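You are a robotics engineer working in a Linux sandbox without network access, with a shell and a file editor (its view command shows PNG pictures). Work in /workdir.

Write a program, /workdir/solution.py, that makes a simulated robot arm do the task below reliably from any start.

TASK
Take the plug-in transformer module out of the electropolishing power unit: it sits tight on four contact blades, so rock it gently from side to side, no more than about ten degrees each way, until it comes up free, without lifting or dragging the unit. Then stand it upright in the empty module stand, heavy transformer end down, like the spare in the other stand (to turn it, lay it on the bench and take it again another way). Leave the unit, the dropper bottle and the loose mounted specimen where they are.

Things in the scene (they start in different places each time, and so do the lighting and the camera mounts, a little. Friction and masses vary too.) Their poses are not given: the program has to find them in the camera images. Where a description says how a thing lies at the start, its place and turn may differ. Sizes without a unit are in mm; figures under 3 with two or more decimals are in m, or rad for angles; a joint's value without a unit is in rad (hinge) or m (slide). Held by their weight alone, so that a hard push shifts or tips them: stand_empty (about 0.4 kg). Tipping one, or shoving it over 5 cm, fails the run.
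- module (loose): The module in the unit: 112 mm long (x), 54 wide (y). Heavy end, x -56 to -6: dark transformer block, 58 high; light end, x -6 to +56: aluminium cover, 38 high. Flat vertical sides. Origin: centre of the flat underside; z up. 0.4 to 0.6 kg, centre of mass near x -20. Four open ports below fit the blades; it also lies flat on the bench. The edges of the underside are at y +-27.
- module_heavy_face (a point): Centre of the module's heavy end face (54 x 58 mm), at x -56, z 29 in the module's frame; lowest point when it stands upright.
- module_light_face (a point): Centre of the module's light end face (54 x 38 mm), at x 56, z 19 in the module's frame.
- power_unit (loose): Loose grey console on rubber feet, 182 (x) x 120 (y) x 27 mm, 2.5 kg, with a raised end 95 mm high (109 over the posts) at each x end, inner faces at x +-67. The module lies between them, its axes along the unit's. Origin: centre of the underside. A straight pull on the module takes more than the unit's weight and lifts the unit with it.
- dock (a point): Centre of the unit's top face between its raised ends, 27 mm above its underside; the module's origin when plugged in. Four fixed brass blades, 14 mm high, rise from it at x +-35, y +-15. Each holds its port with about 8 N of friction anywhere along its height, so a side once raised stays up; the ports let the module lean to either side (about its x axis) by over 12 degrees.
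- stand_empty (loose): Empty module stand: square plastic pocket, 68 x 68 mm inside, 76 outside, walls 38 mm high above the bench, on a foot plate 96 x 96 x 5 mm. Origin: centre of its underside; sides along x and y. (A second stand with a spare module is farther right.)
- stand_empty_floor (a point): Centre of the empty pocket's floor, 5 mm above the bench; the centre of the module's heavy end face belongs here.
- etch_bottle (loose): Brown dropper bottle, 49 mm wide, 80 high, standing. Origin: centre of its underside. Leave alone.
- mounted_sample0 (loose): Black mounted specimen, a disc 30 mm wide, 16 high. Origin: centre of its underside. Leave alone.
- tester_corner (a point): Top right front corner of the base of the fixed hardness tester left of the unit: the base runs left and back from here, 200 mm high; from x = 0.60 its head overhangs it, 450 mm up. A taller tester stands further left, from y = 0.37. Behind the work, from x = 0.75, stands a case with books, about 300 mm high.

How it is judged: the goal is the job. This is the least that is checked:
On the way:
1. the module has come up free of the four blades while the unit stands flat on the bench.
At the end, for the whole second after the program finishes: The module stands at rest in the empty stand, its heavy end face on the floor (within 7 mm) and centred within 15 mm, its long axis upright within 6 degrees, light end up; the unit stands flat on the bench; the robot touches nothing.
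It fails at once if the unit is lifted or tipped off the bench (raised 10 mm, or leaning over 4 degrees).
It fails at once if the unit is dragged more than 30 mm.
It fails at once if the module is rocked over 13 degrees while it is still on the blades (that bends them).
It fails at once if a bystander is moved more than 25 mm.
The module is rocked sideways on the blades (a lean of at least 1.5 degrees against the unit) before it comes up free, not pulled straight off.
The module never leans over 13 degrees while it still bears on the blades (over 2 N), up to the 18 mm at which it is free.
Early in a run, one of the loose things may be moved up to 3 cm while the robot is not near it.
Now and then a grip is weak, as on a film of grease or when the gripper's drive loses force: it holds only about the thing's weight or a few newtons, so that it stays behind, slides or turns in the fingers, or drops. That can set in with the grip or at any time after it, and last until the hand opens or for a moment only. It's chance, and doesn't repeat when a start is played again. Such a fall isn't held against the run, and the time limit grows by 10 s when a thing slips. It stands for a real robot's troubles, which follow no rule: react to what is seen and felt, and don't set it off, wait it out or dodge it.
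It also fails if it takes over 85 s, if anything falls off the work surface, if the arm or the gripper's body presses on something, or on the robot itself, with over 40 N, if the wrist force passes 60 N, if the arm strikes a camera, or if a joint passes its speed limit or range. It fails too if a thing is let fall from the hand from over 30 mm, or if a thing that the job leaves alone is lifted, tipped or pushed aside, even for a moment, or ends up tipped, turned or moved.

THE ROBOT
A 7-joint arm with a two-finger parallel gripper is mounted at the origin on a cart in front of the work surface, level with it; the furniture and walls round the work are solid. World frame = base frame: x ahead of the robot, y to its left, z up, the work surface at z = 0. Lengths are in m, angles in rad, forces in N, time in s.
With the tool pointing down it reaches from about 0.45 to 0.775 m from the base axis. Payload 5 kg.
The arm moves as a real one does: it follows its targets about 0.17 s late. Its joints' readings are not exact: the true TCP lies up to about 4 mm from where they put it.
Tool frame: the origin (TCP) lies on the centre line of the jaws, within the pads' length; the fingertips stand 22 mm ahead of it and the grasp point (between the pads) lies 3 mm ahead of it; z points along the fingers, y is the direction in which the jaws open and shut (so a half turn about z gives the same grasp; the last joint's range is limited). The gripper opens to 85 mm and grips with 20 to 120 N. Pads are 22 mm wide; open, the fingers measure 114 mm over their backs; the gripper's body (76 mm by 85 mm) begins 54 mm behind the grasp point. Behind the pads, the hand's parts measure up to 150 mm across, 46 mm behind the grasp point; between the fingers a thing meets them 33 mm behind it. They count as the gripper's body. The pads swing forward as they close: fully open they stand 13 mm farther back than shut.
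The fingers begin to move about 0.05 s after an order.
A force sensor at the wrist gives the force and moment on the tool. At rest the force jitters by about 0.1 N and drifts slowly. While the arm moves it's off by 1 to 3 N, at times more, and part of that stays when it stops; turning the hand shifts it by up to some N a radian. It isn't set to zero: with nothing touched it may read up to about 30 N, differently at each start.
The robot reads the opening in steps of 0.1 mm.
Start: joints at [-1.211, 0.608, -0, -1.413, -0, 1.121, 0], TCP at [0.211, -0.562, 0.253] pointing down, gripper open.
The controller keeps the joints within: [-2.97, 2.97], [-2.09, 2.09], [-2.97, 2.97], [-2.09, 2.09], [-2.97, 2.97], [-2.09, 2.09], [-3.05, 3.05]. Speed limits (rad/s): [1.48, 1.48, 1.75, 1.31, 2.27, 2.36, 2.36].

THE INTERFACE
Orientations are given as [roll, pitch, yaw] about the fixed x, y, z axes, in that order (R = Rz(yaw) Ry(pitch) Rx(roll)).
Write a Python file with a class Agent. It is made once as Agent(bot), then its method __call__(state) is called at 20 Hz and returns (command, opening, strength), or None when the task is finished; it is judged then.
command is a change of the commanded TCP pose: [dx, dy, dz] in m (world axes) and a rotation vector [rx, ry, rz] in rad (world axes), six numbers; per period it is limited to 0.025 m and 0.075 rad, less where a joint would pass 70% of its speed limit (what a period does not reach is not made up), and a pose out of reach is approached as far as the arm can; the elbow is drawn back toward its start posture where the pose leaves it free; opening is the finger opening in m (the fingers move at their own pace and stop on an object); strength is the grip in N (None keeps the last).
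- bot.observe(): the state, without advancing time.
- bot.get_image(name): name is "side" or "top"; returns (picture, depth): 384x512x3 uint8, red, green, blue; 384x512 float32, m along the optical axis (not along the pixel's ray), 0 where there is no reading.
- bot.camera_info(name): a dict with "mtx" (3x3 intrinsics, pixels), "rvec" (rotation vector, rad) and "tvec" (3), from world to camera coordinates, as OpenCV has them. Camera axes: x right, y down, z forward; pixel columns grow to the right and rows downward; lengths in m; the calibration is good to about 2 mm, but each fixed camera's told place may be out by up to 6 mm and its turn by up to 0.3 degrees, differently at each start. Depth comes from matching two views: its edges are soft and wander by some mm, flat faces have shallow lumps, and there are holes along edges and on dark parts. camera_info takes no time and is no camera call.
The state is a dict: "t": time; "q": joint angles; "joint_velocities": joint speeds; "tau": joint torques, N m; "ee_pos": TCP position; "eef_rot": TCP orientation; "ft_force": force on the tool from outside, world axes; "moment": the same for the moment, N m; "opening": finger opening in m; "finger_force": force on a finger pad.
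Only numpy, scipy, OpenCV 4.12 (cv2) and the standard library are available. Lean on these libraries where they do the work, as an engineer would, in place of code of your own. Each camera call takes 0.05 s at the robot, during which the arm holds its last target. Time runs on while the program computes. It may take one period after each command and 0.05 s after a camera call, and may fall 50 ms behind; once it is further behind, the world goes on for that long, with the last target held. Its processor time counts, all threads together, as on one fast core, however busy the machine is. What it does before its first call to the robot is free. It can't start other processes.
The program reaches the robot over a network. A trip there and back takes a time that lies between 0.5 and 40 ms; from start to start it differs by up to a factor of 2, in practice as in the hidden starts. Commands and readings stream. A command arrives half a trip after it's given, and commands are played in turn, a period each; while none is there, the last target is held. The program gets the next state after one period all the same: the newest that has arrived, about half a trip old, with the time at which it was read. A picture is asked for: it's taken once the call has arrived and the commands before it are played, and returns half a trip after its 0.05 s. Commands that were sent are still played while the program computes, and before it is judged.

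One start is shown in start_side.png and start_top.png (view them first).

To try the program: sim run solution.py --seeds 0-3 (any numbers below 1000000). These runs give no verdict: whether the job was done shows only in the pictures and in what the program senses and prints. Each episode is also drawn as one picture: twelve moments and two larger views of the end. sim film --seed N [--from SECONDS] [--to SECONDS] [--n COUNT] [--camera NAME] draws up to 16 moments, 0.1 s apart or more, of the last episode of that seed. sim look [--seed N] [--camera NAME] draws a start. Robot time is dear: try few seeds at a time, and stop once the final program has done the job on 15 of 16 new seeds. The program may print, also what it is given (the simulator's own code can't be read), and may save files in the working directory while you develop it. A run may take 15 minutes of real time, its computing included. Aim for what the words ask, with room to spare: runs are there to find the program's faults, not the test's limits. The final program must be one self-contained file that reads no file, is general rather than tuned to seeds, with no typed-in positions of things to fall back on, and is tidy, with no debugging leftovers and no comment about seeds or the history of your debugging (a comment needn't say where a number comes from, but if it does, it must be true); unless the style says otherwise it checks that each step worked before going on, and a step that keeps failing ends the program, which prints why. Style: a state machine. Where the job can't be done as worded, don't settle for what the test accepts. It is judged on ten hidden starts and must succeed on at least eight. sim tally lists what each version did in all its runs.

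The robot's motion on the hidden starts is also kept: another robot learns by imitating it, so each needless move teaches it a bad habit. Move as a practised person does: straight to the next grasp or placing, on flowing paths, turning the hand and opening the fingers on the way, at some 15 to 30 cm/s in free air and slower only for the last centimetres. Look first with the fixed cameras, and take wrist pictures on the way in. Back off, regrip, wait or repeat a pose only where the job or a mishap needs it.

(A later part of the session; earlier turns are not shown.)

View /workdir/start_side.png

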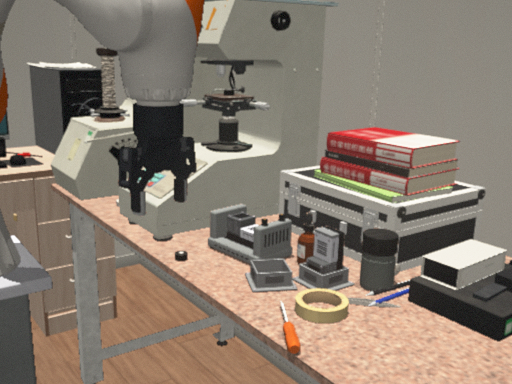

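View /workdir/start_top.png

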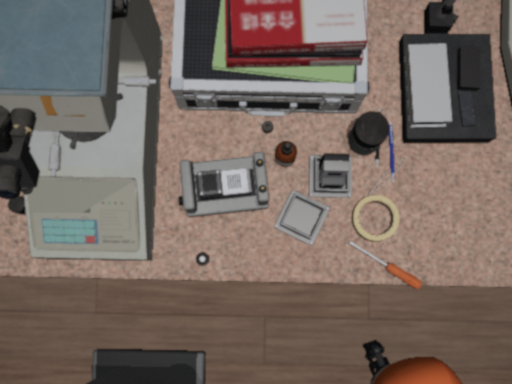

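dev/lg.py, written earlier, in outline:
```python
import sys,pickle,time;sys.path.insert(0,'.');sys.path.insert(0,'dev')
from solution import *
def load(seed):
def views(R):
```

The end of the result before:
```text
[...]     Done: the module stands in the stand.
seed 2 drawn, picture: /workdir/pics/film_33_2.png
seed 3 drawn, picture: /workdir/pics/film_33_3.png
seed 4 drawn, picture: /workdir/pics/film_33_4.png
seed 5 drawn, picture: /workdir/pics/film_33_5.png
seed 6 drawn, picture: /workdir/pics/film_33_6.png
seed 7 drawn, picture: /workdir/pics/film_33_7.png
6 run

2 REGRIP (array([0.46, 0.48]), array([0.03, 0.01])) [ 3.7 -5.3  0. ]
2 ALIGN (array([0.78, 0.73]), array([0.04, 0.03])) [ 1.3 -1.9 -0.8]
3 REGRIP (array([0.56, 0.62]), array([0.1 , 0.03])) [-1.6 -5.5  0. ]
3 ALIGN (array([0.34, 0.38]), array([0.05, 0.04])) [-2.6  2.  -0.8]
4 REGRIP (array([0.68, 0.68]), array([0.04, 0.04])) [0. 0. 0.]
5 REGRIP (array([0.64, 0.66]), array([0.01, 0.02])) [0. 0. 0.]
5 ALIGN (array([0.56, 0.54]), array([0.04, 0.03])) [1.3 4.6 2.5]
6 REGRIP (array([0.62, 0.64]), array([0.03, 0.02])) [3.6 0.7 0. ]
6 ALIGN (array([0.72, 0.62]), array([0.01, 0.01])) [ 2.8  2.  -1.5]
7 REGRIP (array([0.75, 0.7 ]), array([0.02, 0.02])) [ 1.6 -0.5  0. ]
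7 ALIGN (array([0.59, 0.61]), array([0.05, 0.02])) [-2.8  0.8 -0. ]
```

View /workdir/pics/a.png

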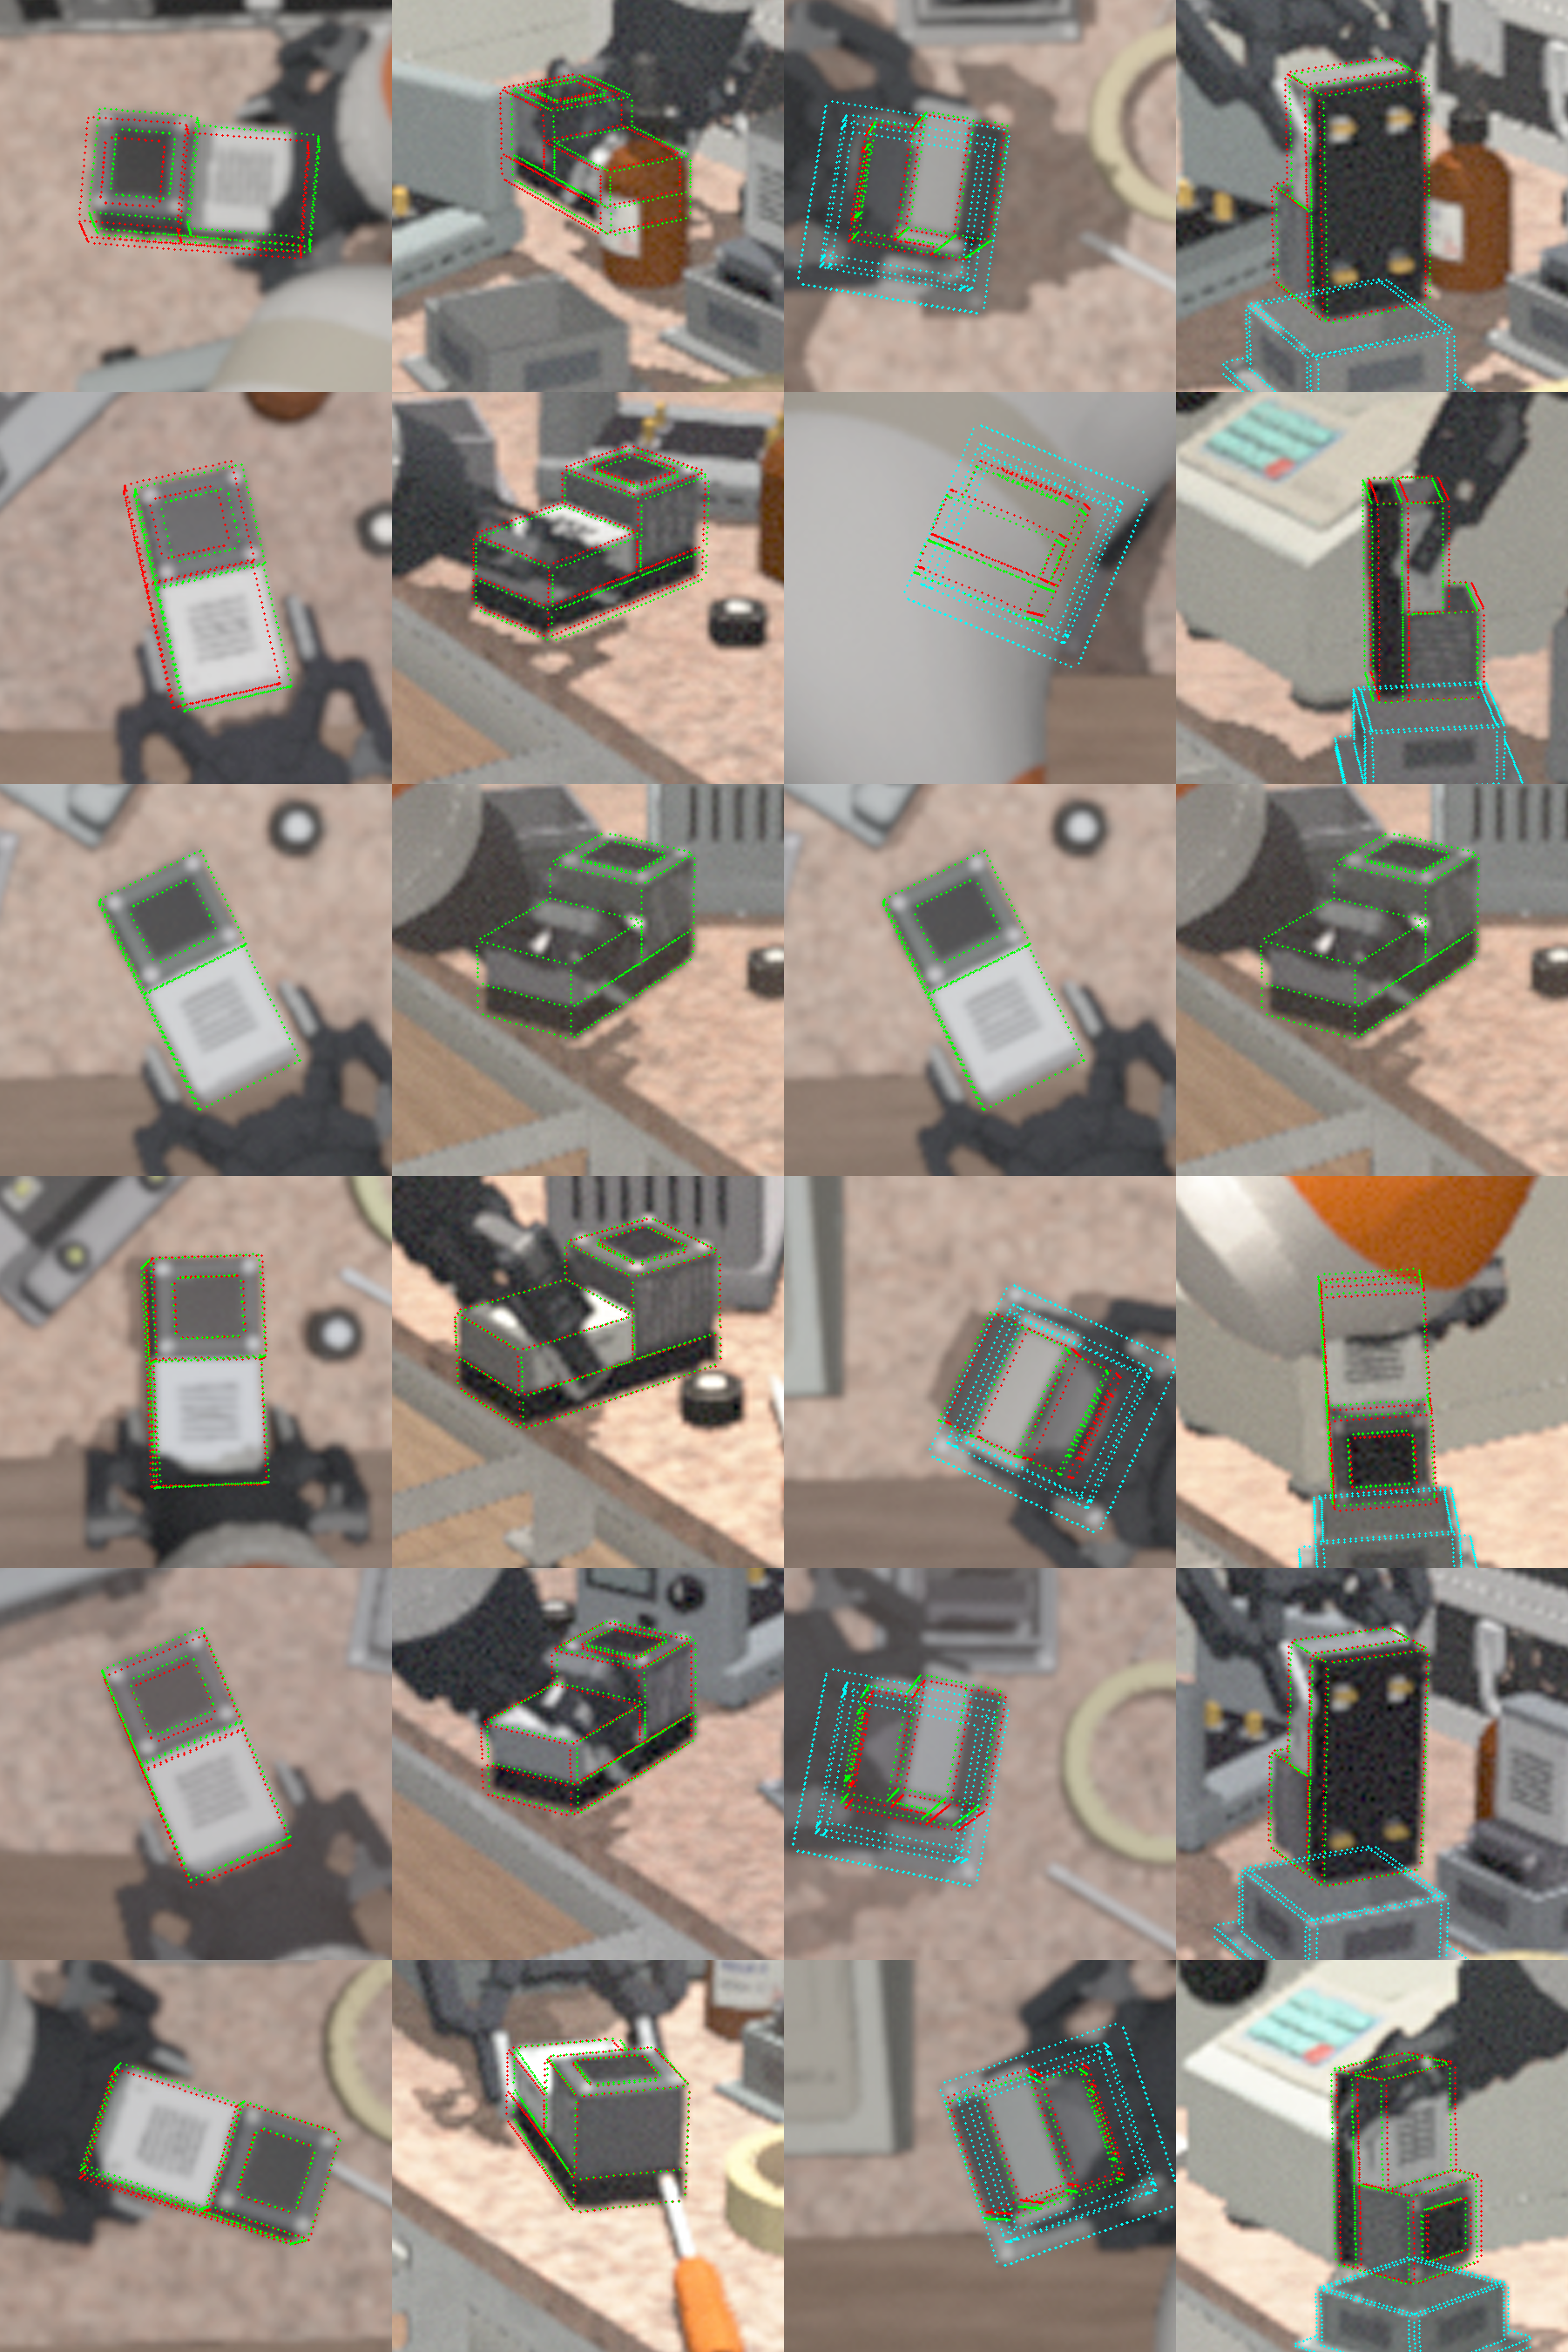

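```bash
cd /workdir; python3 dev/lg.py 4 14 15.3; cat > dev/st.py <<'E'
from lg import *
o=[]
for seed in sys.argv[1:]:
    V=views(load(seed));print([(v.state,v.name,round(v.st['t'],1)) for v in V])
    o.append(np.hstack([draw(v,[(STAND,(V[min(i+2,len(V)-1)] if i>3 else V[2]).stand,(0,255,0))],V[2].stand[:3,3],3,40) for i,v in enumerate(V[:8])]))
cv2.imwrite('pics/a.png',np.vstack(o))
E
python3 dev/st.py 2 3 4 5 6 7
```

View /workdir/pics/a.png

```text
14.11 REGRIP [ 395.3 -393.5   25. ] [  0. -50.  24.] [ 0.  0. -0.] F [ 0.9 -0.3 -0.3] [-0.35  0.79 -0.08] 0 66.0 0/20 cpu35
14.16 REGRIP [ 395.3 -393.5   25. ] [  0. -50.  24.] [-0.  0.  0.] F [ 1.2 -0.3 -0. ] [-0.34  0.81 -0.09] 0 64.6 0/90 cpu0
14.21 REGRIP [ 395.3 -393.5   25. ] [  0. -50.  24.] [-0.  0. -0.] F [ 0.8 -0.2  0.3] [-0.34  0.79 -0.08] 0 57.8 0/90 cpu0
14.26 REGRIP [ 395.3 -393.5   25. ] [  0. -50.  24.] [0.1 0.1 0.2] F [ 0.9 -1.1  6.1] [-0.02  0.3  -0.23] 0 52.9 93/90 cpu0
14.31 REGRIP [ 395.3 -393.5   25. ] [  0. -50.  24.] [0.1 0.1 0.2] F [-0.3 -0.5  6.9] [ 0.23  0.18 -0.02] 0 52.9 93/90 cpu0
14.36 REGRIP [ 395.3 -393.5   25. ] [  0. -50.  24.] [0.1 0.  0.2] F [-0.1 -0.7  6.6] [ 0.23  0.17 -0.02] 0 52.9 93/90 cpu0
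14.41 TURN   [ 395.3 -393.5   25.3] [  0. -50.  24.] [ 0.1  0.  -0.1] F [ 0.1 -0.4  6.6] [ 0.22  0.16 -0.03] 0 52.9 93/90 cpu16
14.46 TURN   [ 395.3 -393.5   26.2] [  0. -50.  24.] [ 0.1  0.1 -1.1] F [ 0.5 -0.6  5.3] [ 0.17  0.28 -0.02] 0 52.9 94/90 cpu0
14.51 TURN   [ 395.3 -393.5   28.2] [  0. -50.  24.] [ 0.1  0.1 -3.1] F [ 1.   0.1 -0.2] [-0.21  0.88 -0.02] 0 53.4 50/90 cpu1
14.56 TURN   [ 395.3 -393.5   31.1] [  0. -50.  24.] [ 0.   0.1 -6. ] F [ 1.5  0.4 -0.7] [-0.2   0.85 -0.02] 0 53.8 22/90 cpu0
14.61 TURN   [ 395.3 -393.5   34.7] [  0. -50.  24.] [-0.   0.1 -9.3] F [ 1.4  0.1 -1.9] [-0.33  1.02 -0.04] 0 53.8 19/90 cpu0
14.66 TURN   [ 395.3 -393.5   38.8] [  0. -50.  24.] [ -0.    0.1 -12.7] F [ 1.3 -0.1 -2.1] [-0.36  1.03 -0.06] 0 53.8 19/90 cpu1
14.71 TURN   [ 395.3 -393.5   43.8] [  0. -50.  24.] [ -0.1   0.1 -16.3] F [ 0.8  0.4 -2.5] [-0.33  1.06 -0.  ] 0 53.8 18/90 cpu0
14.76 TURN   [ 395.3 -393.5   49.9] [  0. -50.  24.] [ -0.1   0.1 -20.2] F [ 1.  -0.2 -2. ] [-0.31  1.05  0.01] 0 53.8 17/90 cpu0
14.81 TURN   [ 395.3 -393.4   57.4] [  0. -50.  24.] [ -0.1   0.  -24.8] F [ 0.8 -0.5 -1.7] [-0.33  1.01 -0.05] 0 53.8 15/90 cpu0
14.86 TURN   [ 395.3 -393.4   57. ] [  0. -50.  24.] [ -0.1  -0.  -20.7] F [ 0.9 -0.1 -2. ] [-0.33  0.99 -0.03] 0 53.8 12/90 cpu1
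14.91 TURN   [ 395.3 -393.4   55.7] [  0. -50.  24.] [ -0.1  -0.  -15.1] F [ 1.2 -0.2 -2.8] [-0.38  0.97 -0.05] 0 53.7 12/90 cpu0
14.96 TURN   [ 395.3 -393.4   53.4] [  0. -50.  24.] [-0.1 -0.1 -7.4] F [ 0.8  0.1 -0.8] [-0.38  0.93 -0.04] 0 53.3 18/90 cpu0
15.01 TURN   [ 395.3 -393.4   50.4] [  0. -50.  24.] [ 0.  -0.1  0.1] F [ 1.2 -0.1  0.2] [-0.38  0.91 -0.04] 0 52.5 19/90 cpu0
15.06 TURN   [ 395.3 -393.4   47.2] [  0. -50.  24.] [ 0.1 -0.1  5.8] F [ 0.2 -0.2 -0.1] [-0.42  1.01 -0.03] 0 50.1 19/90 cpu0
15.11 TURN   [ 395.3 -393.4   44.4] [  0. -50.  24.] [0.2 0.1 9.7] F [-0.7  1.5 14.1] [ 0.4  -1.3  -0.02] 0 42.5 7/90 cpu0
15.16 TURN   [ 395.3 -393.4   41.8] [  0. -50.  24.] [ 0.6  0.2 12.3] F [-1. -1. 50.] [ 2.84 -6.29 -0.04] 0 34.6 25/90 cpu0
[('SURVEY', 'top', 0.1), ('SURVEY', 'side', 0.1), ('REACH', 'top', 1.5), ('REACH', 'side', 2.1), ('LAY', 'top', 7.7), ('LAY', 'side', 7.8), ('REGRIP', 'top', 12.9), ('REGRIP', 'side', 12.9), ('ALIGN', 'top', 17.0), ('ALIGN', 'side', 17.1), ('RELEASE', 'top', 20.6), ('RELEASE', 'side', 20.7)]
[('SURVEY', 'top', 0.1), ('SURVEY', 'side', 0.1), ('REACH', 'top', 1.7), ('REACH', 'side', 2.3), ('LAY', 'top', 7.5), ('LAY', 'side', 7.5), ('REGRIP', 'top', 13.2), ('REGRIP', 'side', 13.3), ('ALIGN', 'top', 17.5), ('ALIGN', 'side', 17.6), ('RELEASE', 'top', 22.0), ('RELEASE', 'side', 22.1)]
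[('SURVEY', 'top', 0.1), ('SURVEY', 'side', 0.2), ('REACH', 'top', 1.8), ('REACH', 'side', 2.4), ('LAY', 'top', 8.5), ('LAY', 'side', 8.6), ('REGRIP', 'top', 14.0), ('REGRIP', 'side', 14.1)]
[('SURVEY', 'top', 0.1), ('SURVEY', 'side', 0.2), ('REACH', 'top', 1.6), ('REACH', 'side', 2.2), ('LAY', 'top', 8.1), ('LAY', 'side', 8.2), ('REGRIP', 'top', 13.3), ('REGRIP', 'side', 13.4), ('ALIGN', 'top', 17.7), ('ALIGN', 'side', 17.7), ('RELEASE', 'top', 21.4), ('RELEASE', 'side', 21.5)]
[('SURVEY', 'top', 0.1), ('SURVEY', 'side', 0.1), ('REACH', 'top', 1.7), ('REACH', 'side', 2.2), ('LAY', 'top', 8.3), ('LAY', 'side', 8.3), ('REGRIP', 'top', 15.2), ('REGRIP', 'side', 15.2), ('ALIGN', 'top', 18.4), ('ALIGN', 'side', 18.5), ('RELEASE', 'top', 22.3), ('RELEASE', 'side', 22.4)]
[('SURVEY', 'top', 0.1), ('SURVEY', 'side', 0.1), ('REACH', 'top', 1.8), ('REACH', 'side', 2.4), ('LAY', 'top', 8.3), ('LAY', 'side', 8.3), ('REGRIP', 'top', 13.5), ('REGRIP', 'side', 13.5), ('ALIGN', 'top', 16.5), ('ALIGN', 'side', 16.6), ('RELEASE', 'top', 20.4), ('RELEASE', 'side', 20.5)]
```

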